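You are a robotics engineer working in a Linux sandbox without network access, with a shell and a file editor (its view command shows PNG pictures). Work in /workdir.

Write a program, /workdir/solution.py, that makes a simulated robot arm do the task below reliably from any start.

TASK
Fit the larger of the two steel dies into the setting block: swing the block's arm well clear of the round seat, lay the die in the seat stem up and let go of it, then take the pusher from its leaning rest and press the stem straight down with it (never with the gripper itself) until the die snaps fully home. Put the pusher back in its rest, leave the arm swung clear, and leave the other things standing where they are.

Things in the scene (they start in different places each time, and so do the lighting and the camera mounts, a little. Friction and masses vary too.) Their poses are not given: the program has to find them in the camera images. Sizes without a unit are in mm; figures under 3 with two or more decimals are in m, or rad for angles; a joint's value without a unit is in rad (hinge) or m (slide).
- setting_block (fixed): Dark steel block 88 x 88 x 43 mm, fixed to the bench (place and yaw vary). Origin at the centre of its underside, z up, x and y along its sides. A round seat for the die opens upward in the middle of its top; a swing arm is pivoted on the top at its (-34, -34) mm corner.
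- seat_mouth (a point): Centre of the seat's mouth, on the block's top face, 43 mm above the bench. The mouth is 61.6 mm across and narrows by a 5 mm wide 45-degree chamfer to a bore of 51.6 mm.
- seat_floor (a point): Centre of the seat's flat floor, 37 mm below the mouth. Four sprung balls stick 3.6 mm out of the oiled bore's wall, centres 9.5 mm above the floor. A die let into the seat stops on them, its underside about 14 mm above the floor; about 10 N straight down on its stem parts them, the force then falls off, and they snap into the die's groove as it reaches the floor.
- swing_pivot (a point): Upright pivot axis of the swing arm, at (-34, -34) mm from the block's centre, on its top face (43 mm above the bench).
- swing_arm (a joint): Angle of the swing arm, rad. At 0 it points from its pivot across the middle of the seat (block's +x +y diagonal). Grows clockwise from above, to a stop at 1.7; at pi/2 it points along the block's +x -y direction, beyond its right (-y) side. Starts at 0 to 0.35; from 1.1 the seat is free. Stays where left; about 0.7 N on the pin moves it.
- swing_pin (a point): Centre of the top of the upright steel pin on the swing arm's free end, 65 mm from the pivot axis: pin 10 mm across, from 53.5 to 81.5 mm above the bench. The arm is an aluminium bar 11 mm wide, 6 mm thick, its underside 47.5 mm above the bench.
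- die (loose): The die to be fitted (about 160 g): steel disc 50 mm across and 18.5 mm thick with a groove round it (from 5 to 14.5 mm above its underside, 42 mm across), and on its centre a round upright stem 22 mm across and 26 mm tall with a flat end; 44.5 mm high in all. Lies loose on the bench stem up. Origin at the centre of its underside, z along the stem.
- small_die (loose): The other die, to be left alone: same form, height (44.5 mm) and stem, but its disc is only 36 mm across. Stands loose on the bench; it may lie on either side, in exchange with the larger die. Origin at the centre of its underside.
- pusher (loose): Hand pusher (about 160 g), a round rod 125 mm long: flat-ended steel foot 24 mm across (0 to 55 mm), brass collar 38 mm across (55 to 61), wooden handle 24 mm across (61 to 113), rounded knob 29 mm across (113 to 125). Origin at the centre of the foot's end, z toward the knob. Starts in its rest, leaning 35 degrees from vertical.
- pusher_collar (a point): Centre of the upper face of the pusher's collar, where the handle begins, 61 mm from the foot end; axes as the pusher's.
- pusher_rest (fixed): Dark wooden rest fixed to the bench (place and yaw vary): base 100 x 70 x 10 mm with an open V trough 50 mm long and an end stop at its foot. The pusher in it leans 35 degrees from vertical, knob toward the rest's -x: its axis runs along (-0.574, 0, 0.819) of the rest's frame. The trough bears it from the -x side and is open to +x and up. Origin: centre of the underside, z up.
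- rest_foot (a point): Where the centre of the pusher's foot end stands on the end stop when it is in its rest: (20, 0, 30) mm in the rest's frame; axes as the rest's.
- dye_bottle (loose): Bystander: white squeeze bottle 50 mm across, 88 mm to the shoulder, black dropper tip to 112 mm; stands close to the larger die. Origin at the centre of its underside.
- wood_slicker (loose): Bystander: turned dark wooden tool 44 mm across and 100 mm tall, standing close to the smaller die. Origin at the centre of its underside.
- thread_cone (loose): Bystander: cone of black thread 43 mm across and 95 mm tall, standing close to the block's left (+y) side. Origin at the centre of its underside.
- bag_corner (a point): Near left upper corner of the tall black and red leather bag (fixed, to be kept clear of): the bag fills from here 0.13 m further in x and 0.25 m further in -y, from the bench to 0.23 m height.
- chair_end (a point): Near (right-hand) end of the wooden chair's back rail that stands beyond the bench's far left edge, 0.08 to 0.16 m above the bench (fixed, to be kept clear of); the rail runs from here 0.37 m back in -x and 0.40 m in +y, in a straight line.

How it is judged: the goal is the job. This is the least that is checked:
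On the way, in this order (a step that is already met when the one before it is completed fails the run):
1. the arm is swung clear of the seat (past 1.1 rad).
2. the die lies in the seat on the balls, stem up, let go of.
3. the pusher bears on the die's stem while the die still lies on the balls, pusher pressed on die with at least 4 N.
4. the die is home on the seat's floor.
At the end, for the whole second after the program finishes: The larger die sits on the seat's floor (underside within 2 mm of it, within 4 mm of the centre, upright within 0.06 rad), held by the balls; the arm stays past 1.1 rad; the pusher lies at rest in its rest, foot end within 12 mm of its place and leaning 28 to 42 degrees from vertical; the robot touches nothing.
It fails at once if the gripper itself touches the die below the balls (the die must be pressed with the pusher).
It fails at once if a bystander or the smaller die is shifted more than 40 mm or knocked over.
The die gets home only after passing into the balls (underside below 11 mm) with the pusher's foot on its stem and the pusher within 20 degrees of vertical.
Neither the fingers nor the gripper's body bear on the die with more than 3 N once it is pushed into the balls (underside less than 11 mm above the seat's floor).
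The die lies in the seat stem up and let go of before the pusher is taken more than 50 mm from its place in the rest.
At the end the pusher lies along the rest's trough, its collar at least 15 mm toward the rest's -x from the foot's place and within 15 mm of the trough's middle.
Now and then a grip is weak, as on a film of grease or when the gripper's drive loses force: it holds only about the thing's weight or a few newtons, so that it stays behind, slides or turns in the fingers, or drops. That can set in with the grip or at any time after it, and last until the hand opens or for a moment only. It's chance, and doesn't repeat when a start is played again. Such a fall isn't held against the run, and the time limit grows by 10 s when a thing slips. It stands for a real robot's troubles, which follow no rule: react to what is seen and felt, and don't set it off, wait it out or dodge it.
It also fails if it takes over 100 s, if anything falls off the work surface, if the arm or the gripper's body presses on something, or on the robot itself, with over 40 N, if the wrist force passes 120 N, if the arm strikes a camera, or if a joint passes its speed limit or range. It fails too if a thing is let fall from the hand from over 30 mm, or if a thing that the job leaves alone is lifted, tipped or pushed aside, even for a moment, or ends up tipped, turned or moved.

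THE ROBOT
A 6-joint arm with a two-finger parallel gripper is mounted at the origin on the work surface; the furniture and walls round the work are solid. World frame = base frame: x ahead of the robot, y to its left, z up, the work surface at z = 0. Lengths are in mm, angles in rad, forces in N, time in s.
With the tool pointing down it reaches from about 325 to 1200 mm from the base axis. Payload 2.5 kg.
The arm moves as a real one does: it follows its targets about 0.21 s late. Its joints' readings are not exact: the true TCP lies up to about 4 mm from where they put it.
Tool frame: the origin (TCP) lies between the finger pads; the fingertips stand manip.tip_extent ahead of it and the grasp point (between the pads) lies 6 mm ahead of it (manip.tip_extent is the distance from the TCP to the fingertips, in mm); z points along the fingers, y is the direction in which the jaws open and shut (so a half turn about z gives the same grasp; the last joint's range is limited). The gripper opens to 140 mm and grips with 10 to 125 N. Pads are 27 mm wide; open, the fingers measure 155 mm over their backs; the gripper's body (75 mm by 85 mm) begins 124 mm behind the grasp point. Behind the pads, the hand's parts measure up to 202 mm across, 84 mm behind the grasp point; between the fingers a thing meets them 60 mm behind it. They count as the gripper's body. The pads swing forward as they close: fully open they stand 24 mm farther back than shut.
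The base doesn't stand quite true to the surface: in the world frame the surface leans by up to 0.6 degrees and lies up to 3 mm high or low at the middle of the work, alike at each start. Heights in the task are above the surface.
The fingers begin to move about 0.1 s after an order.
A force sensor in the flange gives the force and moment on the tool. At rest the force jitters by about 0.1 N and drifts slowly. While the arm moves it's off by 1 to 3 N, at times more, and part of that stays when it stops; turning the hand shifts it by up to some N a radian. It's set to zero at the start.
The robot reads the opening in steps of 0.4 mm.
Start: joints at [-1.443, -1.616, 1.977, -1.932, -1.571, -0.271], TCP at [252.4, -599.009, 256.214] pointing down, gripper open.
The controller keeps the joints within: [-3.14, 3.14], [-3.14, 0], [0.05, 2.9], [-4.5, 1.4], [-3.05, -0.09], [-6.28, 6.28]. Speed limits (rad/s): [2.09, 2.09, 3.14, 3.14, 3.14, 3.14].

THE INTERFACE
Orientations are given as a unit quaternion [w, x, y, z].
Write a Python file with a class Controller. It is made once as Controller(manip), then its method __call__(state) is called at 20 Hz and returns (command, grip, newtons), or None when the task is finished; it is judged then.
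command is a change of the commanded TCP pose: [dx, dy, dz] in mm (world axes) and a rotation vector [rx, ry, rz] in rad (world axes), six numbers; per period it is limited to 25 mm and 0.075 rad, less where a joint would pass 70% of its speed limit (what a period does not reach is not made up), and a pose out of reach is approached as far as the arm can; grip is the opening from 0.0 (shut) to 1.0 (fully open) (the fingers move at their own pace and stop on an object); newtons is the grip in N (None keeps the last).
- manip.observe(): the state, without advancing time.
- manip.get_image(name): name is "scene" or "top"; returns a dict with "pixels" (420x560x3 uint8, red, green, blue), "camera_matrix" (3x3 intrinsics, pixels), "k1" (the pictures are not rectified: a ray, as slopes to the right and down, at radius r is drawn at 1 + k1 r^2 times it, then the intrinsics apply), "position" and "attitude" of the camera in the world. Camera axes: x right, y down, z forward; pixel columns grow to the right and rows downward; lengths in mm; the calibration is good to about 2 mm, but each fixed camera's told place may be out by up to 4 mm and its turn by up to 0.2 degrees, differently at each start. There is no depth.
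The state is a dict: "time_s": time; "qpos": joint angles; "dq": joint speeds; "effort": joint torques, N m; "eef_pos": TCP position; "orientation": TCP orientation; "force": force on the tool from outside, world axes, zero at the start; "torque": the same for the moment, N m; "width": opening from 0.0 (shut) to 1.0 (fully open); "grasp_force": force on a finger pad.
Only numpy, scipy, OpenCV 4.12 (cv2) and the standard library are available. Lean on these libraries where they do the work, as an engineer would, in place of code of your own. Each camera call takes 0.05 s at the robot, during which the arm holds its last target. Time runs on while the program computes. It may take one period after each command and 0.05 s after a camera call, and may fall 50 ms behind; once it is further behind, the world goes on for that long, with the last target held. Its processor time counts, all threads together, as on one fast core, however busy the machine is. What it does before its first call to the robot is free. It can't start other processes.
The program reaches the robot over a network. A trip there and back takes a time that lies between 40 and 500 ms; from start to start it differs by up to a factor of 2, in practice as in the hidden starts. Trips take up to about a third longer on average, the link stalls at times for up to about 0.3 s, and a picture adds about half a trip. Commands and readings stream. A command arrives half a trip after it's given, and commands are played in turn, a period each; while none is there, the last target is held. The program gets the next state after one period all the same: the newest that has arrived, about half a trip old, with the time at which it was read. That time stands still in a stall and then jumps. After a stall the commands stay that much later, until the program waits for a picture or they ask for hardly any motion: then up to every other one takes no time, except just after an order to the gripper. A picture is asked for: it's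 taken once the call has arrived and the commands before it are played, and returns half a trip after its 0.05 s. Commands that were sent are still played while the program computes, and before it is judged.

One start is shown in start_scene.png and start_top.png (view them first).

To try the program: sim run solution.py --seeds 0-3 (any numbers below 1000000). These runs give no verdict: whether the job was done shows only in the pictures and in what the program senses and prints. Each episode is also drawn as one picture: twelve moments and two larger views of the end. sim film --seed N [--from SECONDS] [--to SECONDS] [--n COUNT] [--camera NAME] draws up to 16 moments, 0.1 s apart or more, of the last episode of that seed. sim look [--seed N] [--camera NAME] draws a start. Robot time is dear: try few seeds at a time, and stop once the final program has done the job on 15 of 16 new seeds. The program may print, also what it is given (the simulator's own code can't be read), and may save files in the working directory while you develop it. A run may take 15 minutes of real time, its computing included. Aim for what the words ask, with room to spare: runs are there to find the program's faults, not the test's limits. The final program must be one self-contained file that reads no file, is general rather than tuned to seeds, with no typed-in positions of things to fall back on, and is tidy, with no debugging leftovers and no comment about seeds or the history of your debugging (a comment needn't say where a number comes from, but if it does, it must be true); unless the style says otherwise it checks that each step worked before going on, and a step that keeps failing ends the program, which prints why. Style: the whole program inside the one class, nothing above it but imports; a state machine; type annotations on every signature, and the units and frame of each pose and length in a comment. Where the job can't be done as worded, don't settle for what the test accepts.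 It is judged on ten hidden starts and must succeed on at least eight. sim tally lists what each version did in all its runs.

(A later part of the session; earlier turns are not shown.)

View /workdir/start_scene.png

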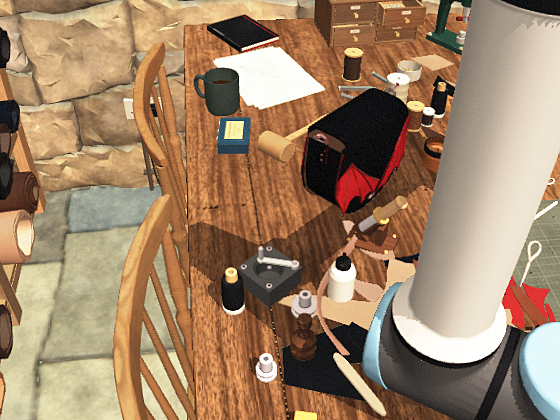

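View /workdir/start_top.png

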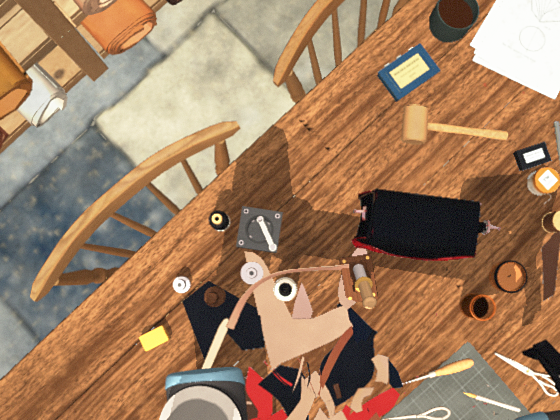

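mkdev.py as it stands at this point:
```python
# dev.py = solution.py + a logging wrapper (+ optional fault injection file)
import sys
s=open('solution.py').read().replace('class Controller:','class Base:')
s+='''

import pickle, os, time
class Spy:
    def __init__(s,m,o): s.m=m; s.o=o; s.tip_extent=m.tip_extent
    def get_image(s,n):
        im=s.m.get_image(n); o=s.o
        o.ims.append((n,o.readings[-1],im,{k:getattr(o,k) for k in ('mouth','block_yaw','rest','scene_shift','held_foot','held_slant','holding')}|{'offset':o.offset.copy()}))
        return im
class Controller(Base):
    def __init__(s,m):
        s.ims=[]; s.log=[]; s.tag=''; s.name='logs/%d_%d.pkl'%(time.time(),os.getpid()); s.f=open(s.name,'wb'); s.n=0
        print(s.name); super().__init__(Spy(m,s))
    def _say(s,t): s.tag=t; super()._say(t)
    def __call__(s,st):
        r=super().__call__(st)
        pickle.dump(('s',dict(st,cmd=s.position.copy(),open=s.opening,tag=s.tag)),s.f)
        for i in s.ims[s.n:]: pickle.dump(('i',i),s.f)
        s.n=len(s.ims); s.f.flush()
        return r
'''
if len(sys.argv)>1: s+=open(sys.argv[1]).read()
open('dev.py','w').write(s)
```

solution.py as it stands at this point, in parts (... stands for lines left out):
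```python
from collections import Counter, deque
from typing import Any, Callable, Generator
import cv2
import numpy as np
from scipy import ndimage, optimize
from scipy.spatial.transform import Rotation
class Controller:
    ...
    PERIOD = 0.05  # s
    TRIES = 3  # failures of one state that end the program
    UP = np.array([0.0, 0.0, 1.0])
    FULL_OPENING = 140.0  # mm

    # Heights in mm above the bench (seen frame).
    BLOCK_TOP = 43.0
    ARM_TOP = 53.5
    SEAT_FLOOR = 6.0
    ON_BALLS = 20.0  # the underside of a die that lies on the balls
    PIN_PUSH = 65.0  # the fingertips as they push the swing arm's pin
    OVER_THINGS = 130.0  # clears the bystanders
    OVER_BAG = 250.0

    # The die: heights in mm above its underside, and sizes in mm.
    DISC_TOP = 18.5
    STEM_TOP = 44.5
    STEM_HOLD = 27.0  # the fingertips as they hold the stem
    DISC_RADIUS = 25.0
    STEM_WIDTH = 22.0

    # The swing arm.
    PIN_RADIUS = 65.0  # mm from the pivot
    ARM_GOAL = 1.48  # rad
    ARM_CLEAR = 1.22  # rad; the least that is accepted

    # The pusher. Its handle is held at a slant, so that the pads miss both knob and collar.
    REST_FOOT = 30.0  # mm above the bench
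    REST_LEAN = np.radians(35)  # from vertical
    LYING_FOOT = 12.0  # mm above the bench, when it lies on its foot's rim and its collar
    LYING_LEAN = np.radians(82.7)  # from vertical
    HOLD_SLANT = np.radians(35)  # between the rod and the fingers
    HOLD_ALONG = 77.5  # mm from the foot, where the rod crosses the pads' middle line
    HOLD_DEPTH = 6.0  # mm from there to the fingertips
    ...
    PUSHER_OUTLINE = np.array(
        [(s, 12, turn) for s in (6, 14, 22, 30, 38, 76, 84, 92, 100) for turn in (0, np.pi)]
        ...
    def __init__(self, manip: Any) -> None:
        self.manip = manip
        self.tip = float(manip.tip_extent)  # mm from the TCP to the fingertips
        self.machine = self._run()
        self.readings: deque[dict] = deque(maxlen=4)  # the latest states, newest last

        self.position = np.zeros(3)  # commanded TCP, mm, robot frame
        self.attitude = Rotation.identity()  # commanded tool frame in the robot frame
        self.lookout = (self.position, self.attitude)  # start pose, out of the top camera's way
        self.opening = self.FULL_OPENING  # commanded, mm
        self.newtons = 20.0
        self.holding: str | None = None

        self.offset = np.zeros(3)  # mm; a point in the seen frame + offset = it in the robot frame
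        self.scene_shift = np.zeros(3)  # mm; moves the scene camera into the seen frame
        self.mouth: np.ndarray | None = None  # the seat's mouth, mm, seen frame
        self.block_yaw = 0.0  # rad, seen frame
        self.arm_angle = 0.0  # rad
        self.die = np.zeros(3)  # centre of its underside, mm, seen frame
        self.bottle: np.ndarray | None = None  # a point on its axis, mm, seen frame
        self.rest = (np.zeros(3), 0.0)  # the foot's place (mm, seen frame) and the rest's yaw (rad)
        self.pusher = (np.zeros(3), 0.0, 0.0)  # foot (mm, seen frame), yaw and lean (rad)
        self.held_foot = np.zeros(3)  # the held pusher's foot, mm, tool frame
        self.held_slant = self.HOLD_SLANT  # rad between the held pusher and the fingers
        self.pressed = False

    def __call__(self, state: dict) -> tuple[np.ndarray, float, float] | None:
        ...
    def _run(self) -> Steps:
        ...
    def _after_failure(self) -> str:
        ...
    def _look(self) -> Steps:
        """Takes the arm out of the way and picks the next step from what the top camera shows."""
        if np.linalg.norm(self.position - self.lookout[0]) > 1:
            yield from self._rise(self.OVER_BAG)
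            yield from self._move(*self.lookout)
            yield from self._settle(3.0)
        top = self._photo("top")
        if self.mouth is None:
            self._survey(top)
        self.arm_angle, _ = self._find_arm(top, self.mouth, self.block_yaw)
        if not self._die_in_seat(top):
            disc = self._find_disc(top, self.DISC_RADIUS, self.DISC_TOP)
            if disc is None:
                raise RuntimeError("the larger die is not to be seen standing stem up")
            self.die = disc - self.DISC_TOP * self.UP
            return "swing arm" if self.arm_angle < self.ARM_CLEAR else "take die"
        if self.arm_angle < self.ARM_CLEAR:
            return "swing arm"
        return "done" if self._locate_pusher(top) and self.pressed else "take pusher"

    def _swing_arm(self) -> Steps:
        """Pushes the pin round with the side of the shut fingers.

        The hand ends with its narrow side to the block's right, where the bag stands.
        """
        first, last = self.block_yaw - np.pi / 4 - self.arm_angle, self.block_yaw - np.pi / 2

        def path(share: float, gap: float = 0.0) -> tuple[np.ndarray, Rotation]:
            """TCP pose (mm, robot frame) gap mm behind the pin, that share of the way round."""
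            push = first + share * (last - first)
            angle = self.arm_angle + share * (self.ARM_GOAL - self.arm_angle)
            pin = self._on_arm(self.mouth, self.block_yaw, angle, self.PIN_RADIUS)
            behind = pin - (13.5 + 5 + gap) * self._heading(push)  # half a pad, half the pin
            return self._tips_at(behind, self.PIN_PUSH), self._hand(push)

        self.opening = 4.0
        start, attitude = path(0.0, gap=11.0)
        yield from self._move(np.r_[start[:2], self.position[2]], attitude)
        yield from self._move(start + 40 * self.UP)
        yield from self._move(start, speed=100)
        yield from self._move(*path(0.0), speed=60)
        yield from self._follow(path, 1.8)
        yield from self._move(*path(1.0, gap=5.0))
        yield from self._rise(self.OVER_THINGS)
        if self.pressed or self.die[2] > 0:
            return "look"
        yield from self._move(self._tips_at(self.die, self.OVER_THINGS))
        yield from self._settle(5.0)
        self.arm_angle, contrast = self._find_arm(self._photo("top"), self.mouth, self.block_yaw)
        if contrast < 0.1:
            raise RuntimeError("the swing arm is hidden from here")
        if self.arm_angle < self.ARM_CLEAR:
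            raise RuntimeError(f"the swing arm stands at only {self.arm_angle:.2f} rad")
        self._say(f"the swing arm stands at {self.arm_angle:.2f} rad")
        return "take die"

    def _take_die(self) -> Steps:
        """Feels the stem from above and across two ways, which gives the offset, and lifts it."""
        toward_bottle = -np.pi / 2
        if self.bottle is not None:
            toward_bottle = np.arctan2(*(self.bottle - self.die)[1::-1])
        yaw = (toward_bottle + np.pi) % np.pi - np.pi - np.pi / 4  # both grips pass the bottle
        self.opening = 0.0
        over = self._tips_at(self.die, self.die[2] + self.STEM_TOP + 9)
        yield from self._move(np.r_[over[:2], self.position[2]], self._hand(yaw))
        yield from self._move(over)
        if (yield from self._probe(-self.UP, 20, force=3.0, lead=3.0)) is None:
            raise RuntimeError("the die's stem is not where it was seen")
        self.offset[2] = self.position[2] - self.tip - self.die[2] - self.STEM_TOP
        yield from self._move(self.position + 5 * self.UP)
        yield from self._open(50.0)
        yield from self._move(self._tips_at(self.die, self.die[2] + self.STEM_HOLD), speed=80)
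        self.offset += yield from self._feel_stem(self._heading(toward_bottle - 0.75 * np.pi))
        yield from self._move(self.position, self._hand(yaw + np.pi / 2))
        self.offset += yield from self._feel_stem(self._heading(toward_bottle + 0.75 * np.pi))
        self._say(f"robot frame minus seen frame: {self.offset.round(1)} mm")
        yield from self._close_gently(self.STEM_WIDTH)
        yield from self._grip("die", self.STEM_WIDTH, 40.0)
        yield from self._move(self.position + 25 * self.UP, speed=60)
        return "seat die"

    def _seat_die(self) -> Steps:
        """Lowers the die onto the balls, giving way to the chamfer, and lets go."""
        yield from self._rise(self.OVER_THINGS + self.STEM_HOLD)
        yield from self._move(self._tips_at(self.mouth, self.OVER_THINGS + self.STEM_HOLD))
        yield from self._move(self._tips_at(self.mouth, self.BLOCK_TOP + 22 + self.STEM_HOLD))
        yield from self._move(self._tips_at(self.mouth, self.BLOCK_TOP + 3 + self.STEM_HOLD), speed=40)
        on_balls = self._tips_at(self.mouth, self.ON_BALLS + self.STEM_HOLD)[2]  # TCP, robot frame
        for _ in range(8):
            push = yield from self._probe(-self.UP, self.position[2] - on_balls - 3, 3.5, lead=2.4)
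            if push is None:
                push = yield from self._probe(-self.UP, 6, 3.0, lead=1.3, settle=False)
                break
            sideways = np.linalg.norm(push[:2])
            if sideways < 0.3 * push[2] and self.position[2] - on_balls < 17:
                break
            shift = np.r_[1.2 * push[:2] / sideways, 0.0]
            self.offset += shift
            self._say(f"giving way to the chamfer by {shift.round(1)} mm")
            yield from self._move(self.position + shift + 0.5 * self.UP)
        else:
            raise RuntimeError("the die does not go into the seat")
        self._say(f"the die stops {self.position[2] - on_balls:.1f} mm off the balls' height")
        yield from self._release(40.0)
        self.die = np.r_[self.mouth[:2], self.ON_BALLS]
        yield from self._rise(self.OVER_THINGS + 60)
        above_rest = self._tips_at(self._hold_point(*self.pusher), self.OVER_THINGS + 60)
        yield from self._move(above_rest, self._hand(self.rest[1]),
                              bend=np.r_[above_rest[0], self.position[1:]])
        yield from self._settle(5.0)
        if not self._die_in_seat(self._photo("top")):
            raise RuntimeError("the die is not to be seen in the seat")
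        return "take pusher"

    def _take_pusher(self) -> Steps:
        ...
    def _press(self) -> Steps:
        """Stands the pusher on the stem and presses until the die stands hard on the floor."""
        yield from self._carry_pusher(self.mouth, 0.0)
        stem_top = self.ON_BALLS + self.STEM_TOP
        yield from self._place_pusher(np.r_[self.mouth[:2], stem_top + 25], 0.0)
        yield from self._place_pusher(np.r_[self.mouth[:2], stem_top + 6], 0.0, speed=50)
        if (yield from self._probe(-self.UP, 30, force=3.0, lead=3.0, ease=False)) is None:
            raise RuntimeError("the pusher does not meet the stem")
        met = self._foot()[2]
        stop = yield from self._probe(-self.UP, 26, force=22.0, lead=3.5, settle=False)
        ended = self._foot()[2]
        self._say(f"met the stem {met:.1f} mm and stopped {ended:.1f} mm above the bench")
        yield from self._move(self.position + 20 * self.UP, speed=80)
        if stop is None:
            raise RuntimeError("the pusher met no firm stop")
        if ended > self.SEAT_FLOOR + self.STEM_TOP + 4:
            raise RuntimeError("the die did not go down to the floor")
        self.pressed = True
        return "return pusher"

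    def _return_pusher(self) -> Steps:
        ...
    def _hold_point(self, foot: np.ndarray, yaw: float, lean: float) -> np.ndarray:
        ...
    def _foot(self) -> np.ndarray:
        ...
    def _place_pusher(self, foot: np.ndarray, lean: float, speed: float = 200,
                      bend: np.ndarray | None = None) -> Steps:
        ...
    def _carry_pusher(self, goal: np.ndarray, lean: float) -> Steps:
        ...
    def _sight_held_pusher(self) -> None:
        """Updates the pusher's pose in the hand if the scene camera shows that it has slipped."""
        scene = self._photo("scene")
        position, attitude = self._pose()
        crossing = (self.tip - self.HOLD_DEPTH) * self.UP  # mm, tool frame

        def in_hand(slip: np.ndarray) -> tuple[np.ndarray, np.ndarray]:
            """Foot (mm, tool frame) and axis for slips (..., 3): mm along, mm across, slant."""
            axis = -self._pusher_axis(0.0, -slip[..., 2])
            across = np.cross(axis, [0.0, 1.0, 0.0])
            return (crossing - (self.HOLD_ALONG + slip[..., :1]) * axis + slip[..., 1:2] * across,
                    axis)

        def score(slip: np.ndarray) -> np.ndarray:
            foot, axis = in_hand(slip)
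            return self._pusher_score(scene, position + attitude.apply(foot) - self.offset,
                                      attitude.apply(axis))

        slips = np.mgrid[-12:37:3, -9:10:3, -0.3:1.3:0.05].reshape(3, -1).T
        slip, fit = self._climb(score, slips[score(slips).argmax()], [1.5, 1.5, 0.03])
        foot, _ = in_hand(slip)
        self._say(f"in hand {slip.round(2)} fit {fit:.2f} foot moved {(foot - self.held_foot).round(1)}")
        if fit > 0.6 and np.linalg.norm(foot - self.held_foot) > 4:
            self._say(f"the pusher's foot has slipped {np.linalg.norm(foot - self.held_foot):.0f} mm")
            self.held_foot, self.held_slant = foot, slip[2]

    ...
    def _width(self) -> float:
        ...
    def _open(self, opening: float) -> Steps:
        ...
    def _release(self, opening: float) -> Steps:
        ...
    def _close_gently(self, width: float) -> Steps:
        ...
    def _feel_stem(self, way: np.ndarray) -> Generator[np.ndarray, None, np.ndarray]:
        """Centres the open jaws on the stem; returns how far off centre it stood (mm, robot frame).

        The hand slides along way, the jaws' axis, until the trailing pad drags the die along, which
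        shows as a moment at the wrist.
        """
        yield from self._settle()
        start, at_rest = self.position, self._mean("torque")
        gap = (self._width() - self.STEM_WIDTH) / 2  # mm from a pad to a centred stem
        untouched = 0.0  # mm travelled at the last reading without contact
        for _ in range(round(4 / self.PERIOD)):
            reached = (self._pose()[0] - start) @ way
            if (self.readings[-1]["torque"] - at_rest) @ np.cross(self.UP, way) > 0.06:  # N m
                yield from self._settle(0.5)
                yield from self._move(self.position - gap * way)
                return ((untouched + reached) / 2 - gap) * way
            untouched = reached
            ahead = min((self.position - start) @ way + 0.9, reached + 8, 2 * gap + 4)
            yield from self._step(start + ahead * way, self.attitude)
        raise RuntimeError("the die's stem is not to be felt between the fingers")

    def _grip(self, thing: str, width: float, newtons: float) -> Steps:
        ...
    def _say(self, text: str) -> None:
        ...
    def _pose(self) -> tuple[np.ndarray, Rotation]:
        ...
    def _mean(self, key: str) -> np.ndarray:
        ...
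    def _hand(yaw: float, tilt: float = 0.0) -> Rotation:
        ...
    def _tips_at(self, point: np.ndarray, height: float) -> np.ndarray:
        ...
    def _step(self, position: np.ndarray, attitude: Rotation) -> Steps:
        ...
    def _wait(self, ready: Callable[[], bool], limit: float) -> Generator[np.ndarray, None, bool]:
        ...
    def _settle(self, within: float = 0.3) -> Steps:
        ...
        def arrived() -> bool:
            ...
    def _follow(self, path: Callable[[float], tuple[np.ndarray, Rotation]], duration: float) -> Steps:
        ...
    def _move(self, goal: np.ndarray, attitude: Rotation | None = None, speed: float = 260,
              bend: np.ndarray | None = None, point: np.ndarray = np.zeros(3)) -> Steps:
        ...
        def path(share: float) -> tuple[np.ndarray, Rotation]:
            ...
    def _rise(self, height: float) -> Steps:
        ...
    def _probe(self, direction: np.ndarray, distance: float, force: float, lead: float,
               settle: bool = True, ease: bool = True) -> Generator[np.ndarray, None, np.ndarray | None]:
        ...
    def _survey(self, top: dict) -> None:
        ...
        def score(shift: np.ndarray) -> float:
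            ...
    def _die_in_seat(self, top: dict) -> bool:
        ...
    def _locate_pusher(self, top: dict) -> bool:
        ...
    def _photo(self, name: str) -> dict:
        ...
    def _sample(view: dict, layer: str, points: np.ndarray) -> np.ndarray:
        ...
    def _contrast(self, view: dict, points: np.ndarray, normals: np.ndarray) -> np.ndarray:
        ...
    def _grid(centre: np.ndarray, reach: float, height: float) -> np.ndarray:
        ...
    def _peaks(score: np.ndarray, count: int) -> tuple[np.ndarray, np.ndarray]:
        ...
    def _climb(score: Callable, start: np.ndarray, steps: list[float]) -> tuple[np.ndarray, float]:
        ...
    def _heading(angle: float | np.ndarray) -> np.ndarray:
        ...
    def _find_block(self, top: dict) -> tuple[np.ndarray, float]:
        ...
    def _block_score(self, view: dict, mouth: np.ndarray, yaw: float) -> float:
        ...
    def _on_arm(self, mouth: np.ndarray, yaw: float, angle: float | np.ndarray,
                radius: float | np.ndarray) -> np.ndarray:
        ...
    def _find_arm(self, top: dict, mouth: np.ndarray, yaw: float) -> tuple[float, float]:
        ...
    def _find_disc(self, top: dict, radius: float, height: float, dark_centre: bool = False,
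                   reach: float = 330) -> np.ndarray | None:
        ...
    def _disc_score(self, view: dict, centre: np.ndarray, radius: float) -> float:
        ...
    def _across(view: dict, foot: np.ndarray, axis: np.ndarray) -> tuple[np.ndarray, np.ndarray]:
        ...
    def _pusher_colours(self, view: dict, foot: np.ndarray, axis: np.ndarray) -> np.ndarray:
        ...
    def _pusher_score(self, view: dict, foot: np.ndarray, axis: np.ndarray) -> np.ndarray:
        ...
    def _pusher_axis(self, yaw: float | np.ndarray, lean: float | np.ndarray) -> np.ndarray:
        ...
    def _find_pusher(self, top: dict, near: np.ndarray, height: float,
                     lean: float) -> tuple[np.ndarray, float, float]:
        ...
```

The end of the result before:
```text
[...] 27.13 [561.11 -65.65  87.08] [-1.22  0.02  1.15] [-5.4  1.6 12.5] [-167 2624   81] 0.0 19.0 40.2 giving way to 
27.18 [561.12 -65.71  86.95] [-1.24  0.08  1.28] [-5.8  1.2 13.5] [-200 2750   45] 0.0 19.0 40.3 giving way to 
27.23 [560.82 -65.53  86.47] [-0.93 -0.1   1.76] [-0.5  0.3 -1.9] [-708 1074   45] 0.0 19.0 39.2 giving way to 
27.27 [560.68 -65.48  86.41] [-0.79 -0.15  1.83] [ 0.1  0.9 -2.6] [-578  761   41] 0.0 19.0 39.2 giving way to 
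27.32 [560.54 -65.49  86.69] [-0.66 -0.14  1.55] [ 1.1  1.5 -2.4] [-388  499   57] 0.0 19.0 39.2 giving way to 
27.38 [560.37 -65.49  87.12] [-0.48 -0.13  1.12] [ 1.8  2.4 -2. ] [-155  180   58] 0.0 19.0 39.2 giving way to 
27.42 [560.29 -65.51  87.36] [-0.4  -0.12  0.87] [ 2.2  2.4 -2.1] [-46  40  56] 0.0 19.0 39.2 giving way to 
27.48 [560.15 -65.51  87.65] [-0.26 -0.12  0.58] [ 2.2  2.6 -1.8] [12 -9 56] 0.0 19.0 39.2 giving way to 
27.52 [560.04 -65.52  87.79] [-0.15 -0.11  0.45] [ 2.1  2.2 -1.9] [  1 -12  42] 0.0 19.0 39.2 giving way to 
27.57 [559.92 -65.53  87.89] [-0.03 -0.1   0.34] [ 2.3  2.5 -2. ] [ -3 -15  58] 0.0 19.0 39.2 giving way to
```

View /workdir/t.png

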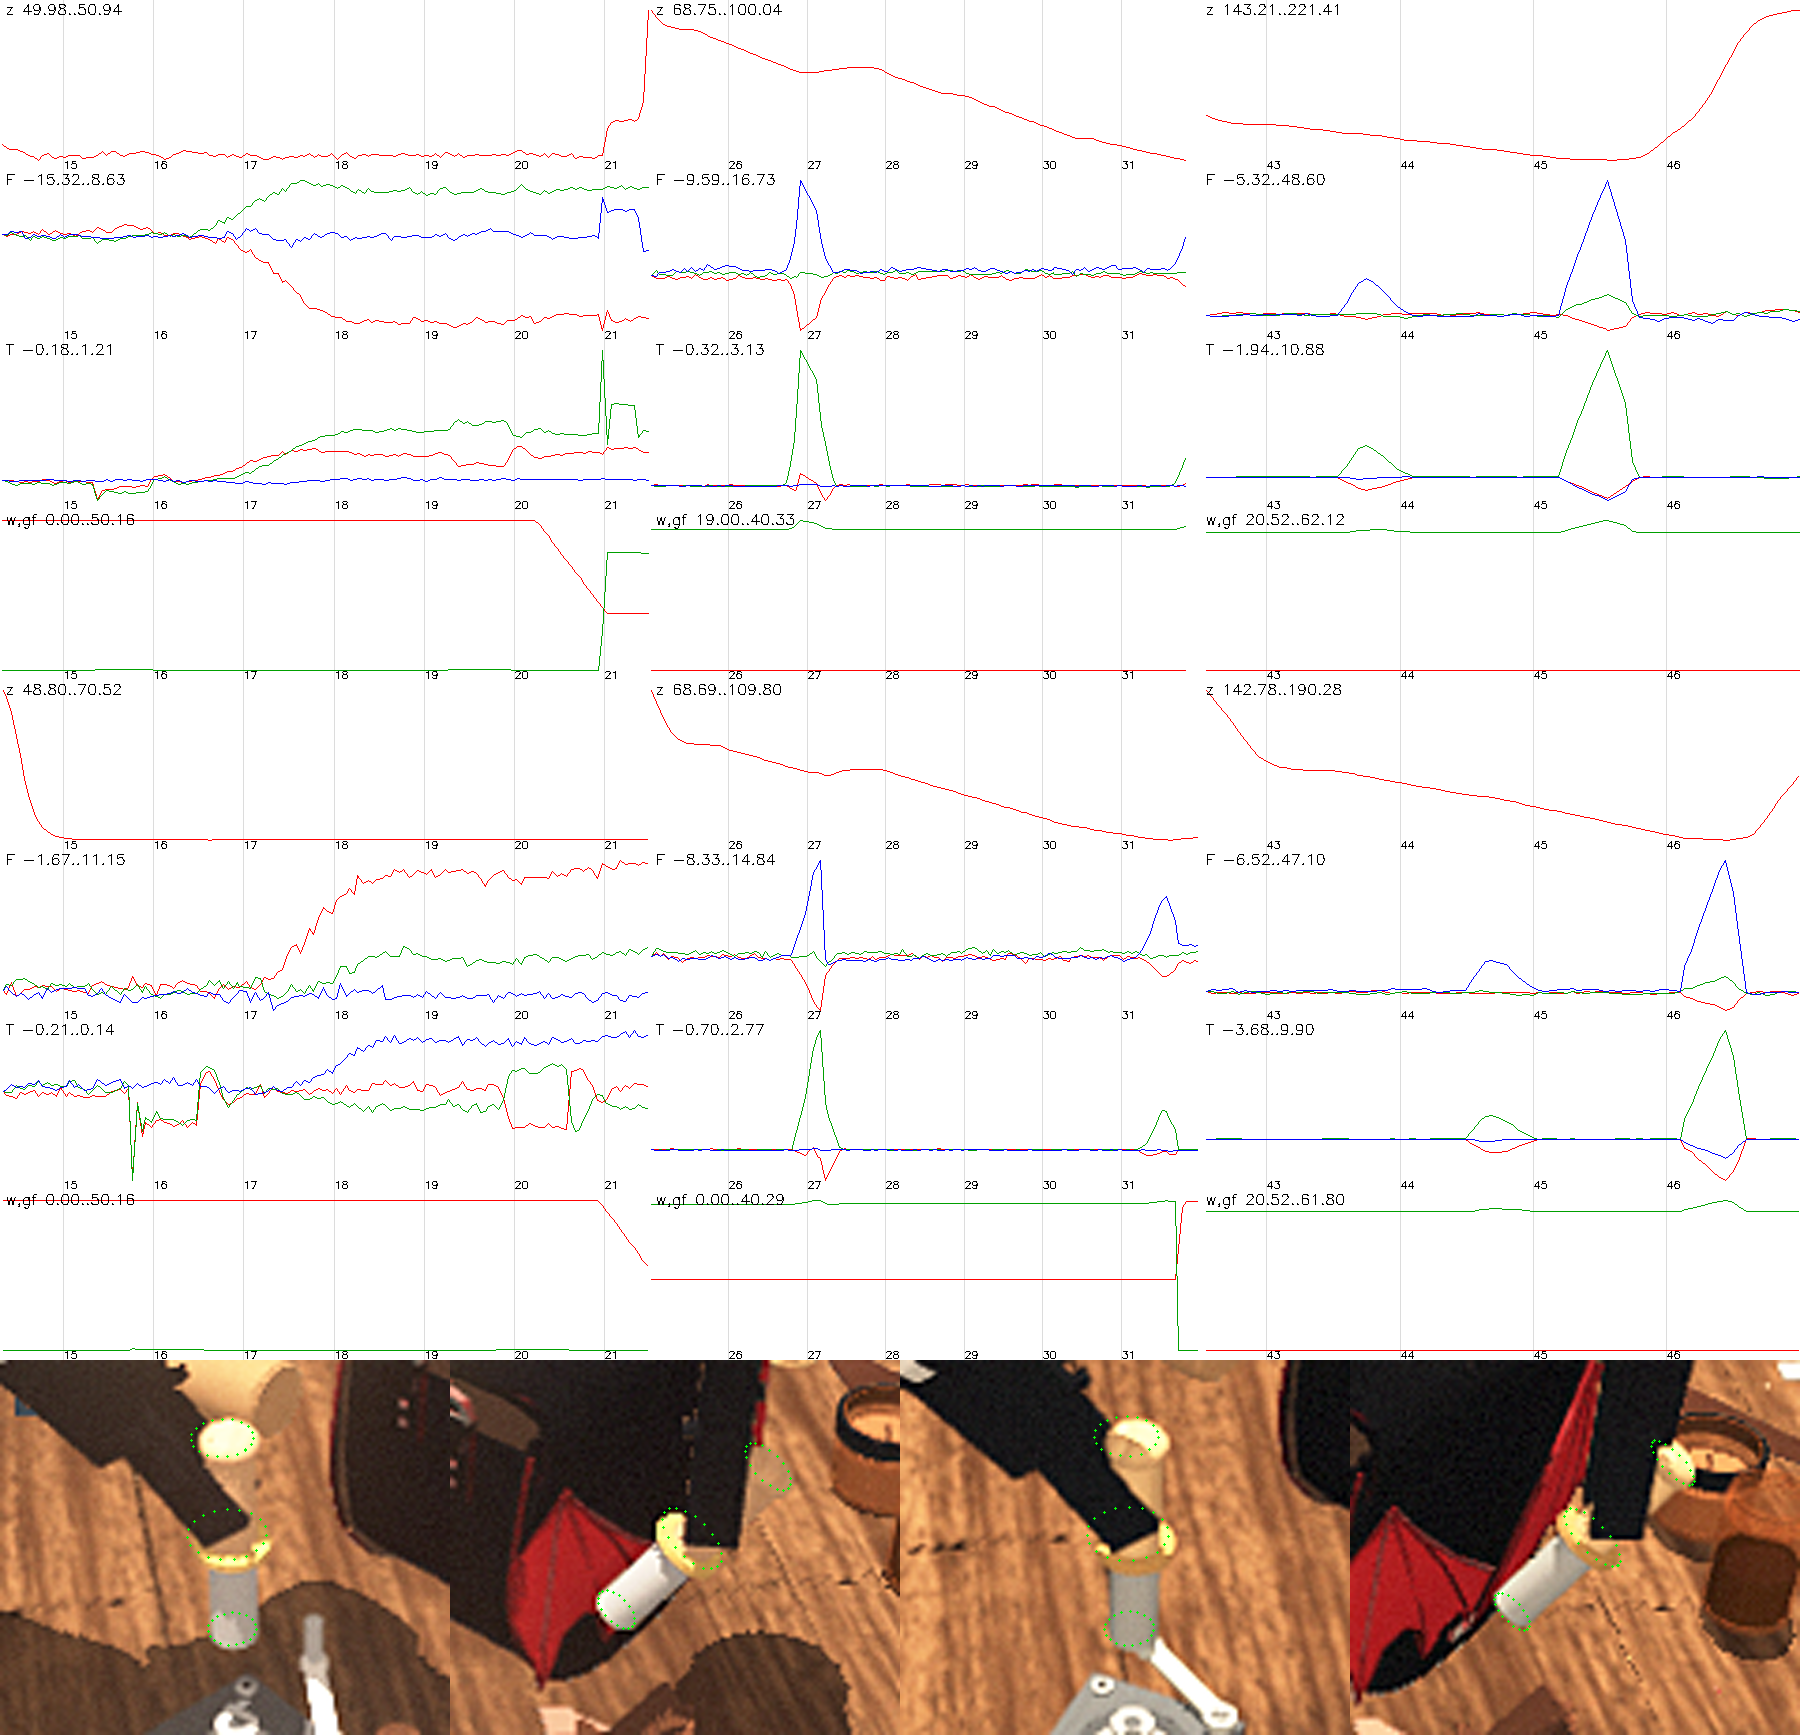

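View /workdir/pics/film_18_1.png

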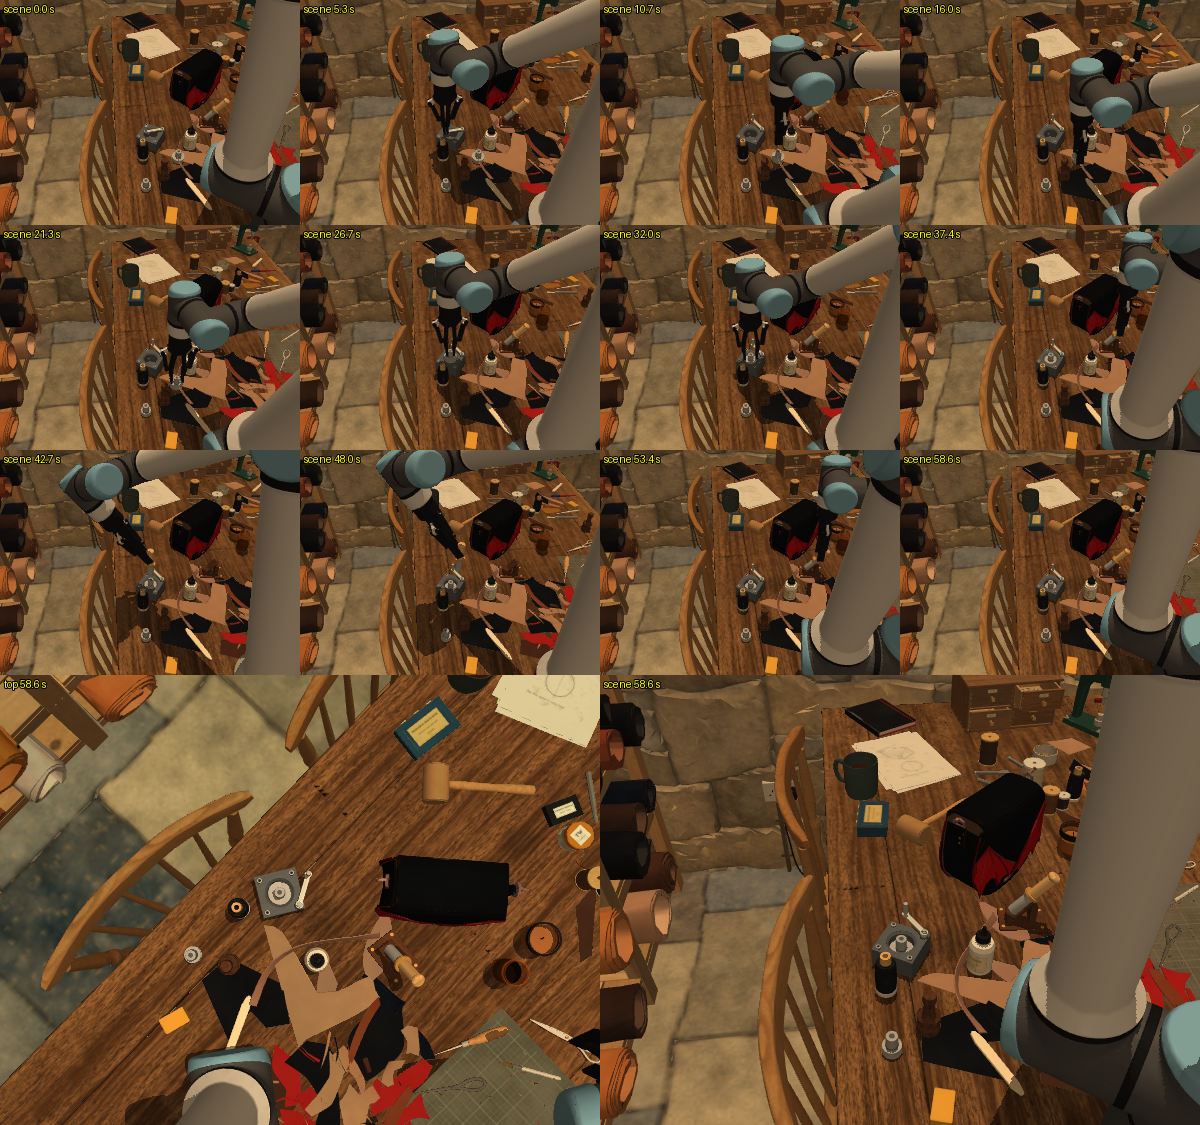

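```bash
cd /workdir; python3 - <<'E'
s=open('solution.py').read()
def rep(a,b):
    global s
    assert s.count(a)==1,a
    s=s.replace(a,b)
rep('''        start, attitude = path(0.0, gap=11.0)
        yield from self._move(np.r_[start[:2], self.position[2]], attitude)
        yield from self._move(start + 40 * self.UP)
        yield from self._move(start, speed=100)
''','''        pin = self._on_arm(self.mouth, self.block_yaw, self.arm_angle, self.PIN_RADIUS)
        over_pin = self._tips_at(pin, self.PIN_TOP + 7)
        yield from self._move(np.r_[over_pin[:2], self.position[2]], self._hand(first))
        yield from self._move(over_pin)
        if (yield from self._probe(-self.UP, 17, force=2.5, lead=2.0)) is None:
            raise RuntimeError("the swing arm's pin is not where it was seen")
        self.offset[2] = self.position[2] - self.tip - self.PIN_TOP
        yield from self._move(self.position + 6 * self.UP)
        start, _ = path(0.0, gap=11.0)
        yield from self._move(np.r_[start[:2], self.position[2]], speed=50)
        yield from self._move(start, speed=40)
''')
rep('''        """Pushes the pin round with the side of the shut fingers.
''','''        """Touches the pin's top for the height, then pushes the pin round with the fingers' side.
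''')
rep('''    SEAT_FLOOR = 6.0
''','''    PIN_TOP = 81.5
    SEAT_FLOOR = 6.0
''')
rep("ARM_GOAL = 1.48","ARM_GOAL = 1.55")
rep('if self.pressed or self.die[2] > 0:','if self.seated:')
rep("        self.pressed = False\n","        self.seated = False\n        self.pressed = False\n")
rep('''        if not self._die_in_seat(top):
            disc''','''        self.seated = self._die_in_seat(top)
        if not self.seated:
            disc''')
rep('''        self.die = np.r_[self.mouth[:2], self.ON_BALLS]
''','')
a=s.index('        self.opening = 0.0\n        over = '); b=s.index('        self.offset += yield from self._feel_stem(self._heading(toward_bottle - ')
s=s[:a]+'''        self.opening = 52.0
        hold = self._tips_at(self.die, self.die[2] + self.STEM_HOLD)
        yield from self._move(np.r_[hold[:2], self.position[2]], self._hand(yaw))
        yield from self._move(hold + 30 * self.UP)
        yield from self._move(hold, speed=50)
'''+s[b:]
rep("Feels the stem from above and across two ways","Feels the stem across two ways")
rep('''            if (self.readings[-1]["torque"] - at_rest) @ np.cross(self.UP, way) > 0.06:  # N m
''','''            moment = (self.readings[-1]["torque"] - at_rest) @ np.cross(self.UP, way)  # N m
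            if moment > 0.07 or self.readings[-1]["grasp_force"] > 0.05:
''')
rep("shows as a moment at the wrist.","shows as a force on the pad and a moment at the wrist.")
rep("on_balls - 3, 3.5, lead=2.4)","on_balls - 2.5, 2.5, lead=2.0)")
rep("6, 3.0, lead=1.3, settle=False","5, 2.0, lead=0.8, settle=False")
rep("stem_top + 6]","stem_top + 9]")
rep("30, force=3.0, lead=3.0, ease=False","30, force=3.0, lead=2.6, ease=False")
rep("force=22.0, lead=3.5","force=22.0, lead=2.6")
rep("if ended > self.SEAT_FLOOR + self.STEM_TOP + 4:","if met - ended < 11.5 and ended > self.SEAT_FLOOR + self.STEM_TOP + 5:")
rep('''        slip, fit = self._climb(score, slips[score(slips).argmax()], [1.5, 1.5, 0.03])
''','''        slip, fit = self._climb(score, slips[score(slips).argmax()], [1.5, 1.5, 0.03])
''')
rep("if fit > 0.6 and np.linalg.norm(foot - self.held_foot) > 4:","if fit > 0.5 and np.linalg.norm(foot - self.held_foot) > 7:")
open('solution.py','w').write(s)
E
python3 mkdev.py; sim run dev.py --seeds 2-9 | grep -v -E "s  (look|swing arm|take die|seat die|take pusher|press|return pusher)$"
```

```text
seed 2: ran (60.32 s, 0.62 s of it while the program computed)
  peaks (forces smoothed over 0.04 s; joint_speed as a share of its limit): {'wrist_N': 36.08, 'joint_speed': 0.57}
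  printed:
    logs/1799217657_1457.pkl
     12.5 s  the swing arm stands at 1.44 rad
     21.7 s  robot frame minus seen frame: [-4.6 -3.6 -3. ] mm
     22.9 s  grip 19.0 mm 39.3 N
     33.0 s  the die stops 0.3 mm off the balls' height
     39.5 s  grip 20.5 mm 58.8 N
     42.6 s  in hand [ 5.06 -6.57  0.62] fit 1.04 foot moved [-1.6  0.   7.4]
     42.6 s  the pusher's foot has slipped 8 mm
     48.5 s  met the stem 64.9 mm and stopped 51.1 mm above the bench
     51.5 s  in hand [ 4.03 -6.16  0.64] fit 0.91 foot moved [ 0.9  0.  -1.8]
     54.8 s  letting go [-0.3  0.1  0.8] mm from the foot's place
     58.6 s  pusher [-1.9 -1.2  0. ] -0.02 fit 0.95
     58.6 s  done: the die is home, the arm clear and the pusher in its rest
seed 3: ran (78.36 s, 0.62 s of it while the program computed)
  peaks (forces smoothed over 0.04 s; joint_speed as a share of its limit): {'wrist_N': 37.96, 'joint_speed': 0.51}
  printed:
    logs/1799217657_1455.pkl
     12.6 s  the swing arm stands at 1.56 rad
     21.6 s  robot frame minus seen frame: [-0.1  2.1 -3. ] mm
     22.9 s  grip 19.4 mm 39.3 N
     23.6 s  'seat die' failed: the die slipped out of the fingers
     39.2 s  robot frame minus seen frame: [ 0.  2. -3.] mm
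     40.4 s  grip 19.4 mm 39.4 N
     46.3 s  giving way to the chamfer by [-1.1 -0.4  0. ] mm
     51.8 s  the die stops -0.9 mm off the balls' height
     58.0 s  grip 20.5 mm 58.9 N
     61.0 s  in hand [ 3.04 -2.89  0.64] fit 0.31 foot moved [1.5 0.  2.7]
     66.2 s  met the stem 66.3 mm and stopped 52.6 mm above the bench
     69.2 s  in hand [ 1.14 -1.81  0.63] fit 0.40 foot moved [0.6 0.  1. ]
     72.6 s  letting go [-0.3  0.1  1.2] mm from the foot's place
     76.6 s  pusher [-0.2 -0.2  0. ] 0.00 fit 0.93
     76.6 s  done: the die is home, the arm clear and the pusher in its rest
seed 4: ran (59.1 s, 0.85 s of it while the program computed)
  peaks (forces smoothed over 0.04 s; joint_speed as a share of its limit): {'wrist_N': 38.8, 'joint_speed': 0.42}
  printed:
    logs/1799217657_1454.pkl
     13.1 s  the swing arm stands at 1.46 rad
     20.9 s  robot frame minus seen frame: [ 4.1 -2.4 -2.7] mm
     22.1 s  grip 19.4 mm 39.3 N
     27.8 s  giving way to the chamfer by [-0.9 -0.8  0. ] mm
     32.8 s  the die stops -0.5 mm off the balls' height
     39.1 s  grip 20.5 mm 59.3 N
     42.4 s  in hand [ 3.9  -2.49  0.63] fit 0.61 foot moved [1.4 0.  3.8]
     47.3 s  met the stem 66.3 mm and stopped 52.6 mm above the bench
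     50.5 s  in hand [ 1.93 -1.33  0.62] fit 0.60 foot moved [0.8 0.  1.8]
     53.6 s  letting go [-0.1 -0.2  1.1] mm from the foot's place
     57.4 s  pusher [ 0.3 -0.4  0. ] -0.01 fit 0.96
     57.4 s  done: the die is home, the arm clear and the pusher in its rest
seed 5: ran (54.63 s, 0.27 s of it while the program computed)
  peaks (forces smoothed over 0.04 s; joint_speed as a share of its limit): {'wrist_N': 20.15, 'joint_speed': 0.42}
  printed:
    logs/1799217657_1456.pkl
     12.5 s  the swing arm stands at 1.50 rad
     21.0 s  robot frame minus seen frame: [-11.5  -5.4  -2.5] mm
     22.2 s  grip 19.0 mm 39.3 N
     26.9 s  giving way to the chamfer by [-0.2  1.2  0. ] mm
     27.9 s  giving way to the chamfer by [-1.   0.7  0. ] mm
     28.8 s  giving way to the chamfer by [-1.2  0.3  0. ] mm
     29.8 s  giving way to the chamfer by [-1.2  0.1  0. ] mm
     30.7 s  giving way to the chamfer by [-1.   0.7  0. ] mm
     31.6 s  giving way to the chamfer by [-1.2  0.3  0. ] mm
     32.6 s  giving way to the chamfer by [-1.1  0.5  0. ] mm
     33.5 s  giving way to the chamfer by [-1.1  0.5  0. ] mm
     33.6 s  'seat die' failed: the die does not go into the seat
     36.8 s  giving way to the chamfer by [-1.2  0.2  0. ] mm
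     37.9 s  giving way to the chamfer by [-1.1  0.4  0. ] mm
     38.8 s  giving way to the chamfer by [-1.2  0.1  0. ] mm
     39.7 s  giving way to the chamfer by [-1.   0.7  0. ] mm
     40.6 s  giving way to the chamfer by [-1.1  0.5  0. ] mm
     41.5 s  giving way to the chamfer by [-0.9  0.8  0. ] mm
     42.5 s  giving way to the chamfer by [-1.2  0.2  0. ] mm
     43.4 s  giving way to the chamfer by [-1.1  0.5  0. ] mm
     43.5 s  'seat die' failed: the die does not go into the seat
     46.7 s  giving way to the chamfer by [-1.   0.6  0. ] mm
     47.5 s  giving way to the chamfer by [-0.9  0.8  0. ] mm
     48.6 s  giving way to the chamfer by [-1.2  0.1  0. ] mm
     49.4 s  giving way to the chamfer by [-1.2  0.2  0. ] mm
     50.3 s  giving way to the chamfer by [-1.1  0.4  0. ] mm
     51.3 s  giving way to the chamfer by [-1.1  0.4  0. ] mm
     52.2 s  giving way to the chamfer by [-1.2  0.3  0. ] mm
     53.1 s  giving way to the chamfer by [-1.1  0.6  0. ] mm
     53.2 s  'seat die' failed: the die does not go into the seat
     53.2 s  giving up: 'seat die' failed 3 times
seed 6: ran (60.26 s, 0.57 s of it while the program computed)
  peaks (forces smoothed over 0.04 s; joint_speed as a share of its limit): {'wrist_N': 37.74, 'joint_speed': 0.47}
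  printed:
    logs/1799217731_1494.pkl
     12.5 s  the swing arm stands at 1.50 rad
     21.7 s  robot frame minus seen frame: [-2.6  1.9 -2.9] mm
     22.9 s  grip 19.0 mm 39.3 N
     28.0 s  giving way to the chamfer by [-0.2 -1.2  0. ] mm
     29.2 s  giving way to the chamfer by [-0.3 -1.2  0. ] mm
     34.1 s  the die stops 0.8 mm off the balls' height
     40.2 s  grip 20.5 mm 58.6 N
     43.5 s  in hand [ 2.84 -1.65  0.62] fit 0.63 foot moved [ 0.8 -0.   2.9]
     48.7 s  met the stem 66.9 mm and stopped 53.0 mm above the bench
     51.7 s  in hand [ 1.15 -2.01  0.63] fit 0.81 foot moved [ 0.1 -0.   1.4]
     54.8 s  letting go [-0.2  0.2  0.9] mm from the foot's place
     58.6 s  pusher [-0.2  0.   0. ] 0.01 fit 0.96
     58.6 s  done: the die is home, the arm clear and the pusher in its rest
seed 7: ran (58.48 s, 0.63 s of it while the program computed)
  peaks (forces smoothed over 0.04 s; joint_speed as a share of its limit): {'wrist_N': 35.36, 'joint_speed': 0.45}
  printed:
    logs/1799217745_1504.pkl
     12.4 s  the swing arm stands at 1.46 rad
     20.9 s  robot frame minus seen frame: [-2.8 -1.3 -2.6] mm
     22.1 s  grip 19.0 mm 39.3 N
     27.3 s  giving way to the chamfer by [-0.2 -1.2  0. ] mm
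     32.2 s  the die stops 0.8 mm off the balls' height
     38.4 s  grip 20.5 mm 59.1 N
     41.6 s  in hand [ 3.51 -2.52  0.63] fit 0.54 foot moved [1.6 0.  3.2]
     46.8 s  met the stem 66.4 mm and stopped 52.6 mm above the bench
     49.9 s  in hand [ 2.16 -2.41  0.63] fit 0.58 foot moved [0.4 0.  2.4]
     52.9 s  letting go [-0.2  0.2  0.8] mm from the foot's place
     56.8 s  pusher [-0.3  0.2  0. ] 0.01 fit 0.99
     56.8 s  done: the die is home, the arm clear and the pusher in its rest
seed 8: ran (60.55 s, 0.64 s of it while the program computed)
  peaks (forces smoothed over 0.04 s; joint_speed as a share of its limit): {'wrist_N': 38.11, 'joint_speed': 0.59}
  printed:
    logs/1799217747_1512.pkl
     12.9 s  the swing arm stands at 1.50 rad
     22.5 s  robot frame minus seen frame: [ 0.1 -1.3 -2.6] mm
     23.8 s  grip 19.4 mm 39.4 N
     33.7 s  the die stops -0.5 mm off the balls' height
     40.3 s  grip 20.5 mm 59.0 N
     43.8 s  in hand [ 4.57 -2.06  0.62] fit 0.77 foot moved [1.3 0.  4.7]
     48.8 s  met the stem 66.6 mm and stopped 52.8 mm above the bench
     51.9 s  in hand [ 2.12 -1.82  0.62] fit 0.47 foot moved [0.5 0.  2.2]
     55.0 s  letting go [-0.2 -0.   0.8] mm from the foot's place
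     58.9 s  pusher [ 0.3 -0.4  0. ] -0.01 fit 0.91
     58.9 s  done: the die is home, the arm clear and the pusher in its rest
seed 9: ran (59.71 s, 0.47 s of it while the program computed)
  peaks (forces smoothed over 0.04 s; joint_speed as a share of its limit): {'wrist_N': 35.83, 'joint_speed': 0.56}
  printed:
    logs/1799217773_1521.pkl
     12.6 s  the swing arm stands at 1.46 rad
     22.1 s  robot frame minus seen frame: [-6.6 -3.7 -2.7] mm
     23.4 s  grip 19.0 mm 39.4 N
     33.1 s  the die stops 0.4 mm off the balls' height
     39.7 s  grip 20.5 mm 59.0 N
     43.0 s  in hand [ 2.14 -2.31  0.64] fit 0.62 foot moved [1.1 0.  1.9]
     48.2 s  met the stem 66.4 mm and stopped 52.6 mm above the bench
     51.2 s  in hand [ 1.4  -2.8   0.64] fit 0.88 foot moved [0.4 0.  1.5]
     54.4 s  letting go [-0.2 -0.   0.9] mm from the foot's place
     58.0 s  pusher [-0.1 -0.2  0. ] -0.01 fit 0.95
     58.0 s  done: the die is home, the arm clear and the pusher in its rest
seed 2 drawn, picture: /workdir/pics/film_26_2.png
seed 3 drawn, picture: /workdir/pics/film_26_3.png
seed 4 drawn, picture: /workdir/pics/film_26_4.png
seed 5 drawn, picture: /workdir/pics/film_26_5.png
seed 6 drawn, picture: /workdir/pics/film_26_6.png
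seed 7 drawn, picture: /workdir/pics/film_26_7.png
seed 8 drawn, picture: /workdir/pics/film_26_8.png
seed 9 drawn, picture: /workdir/pics/film_26_9.png
8 run
```

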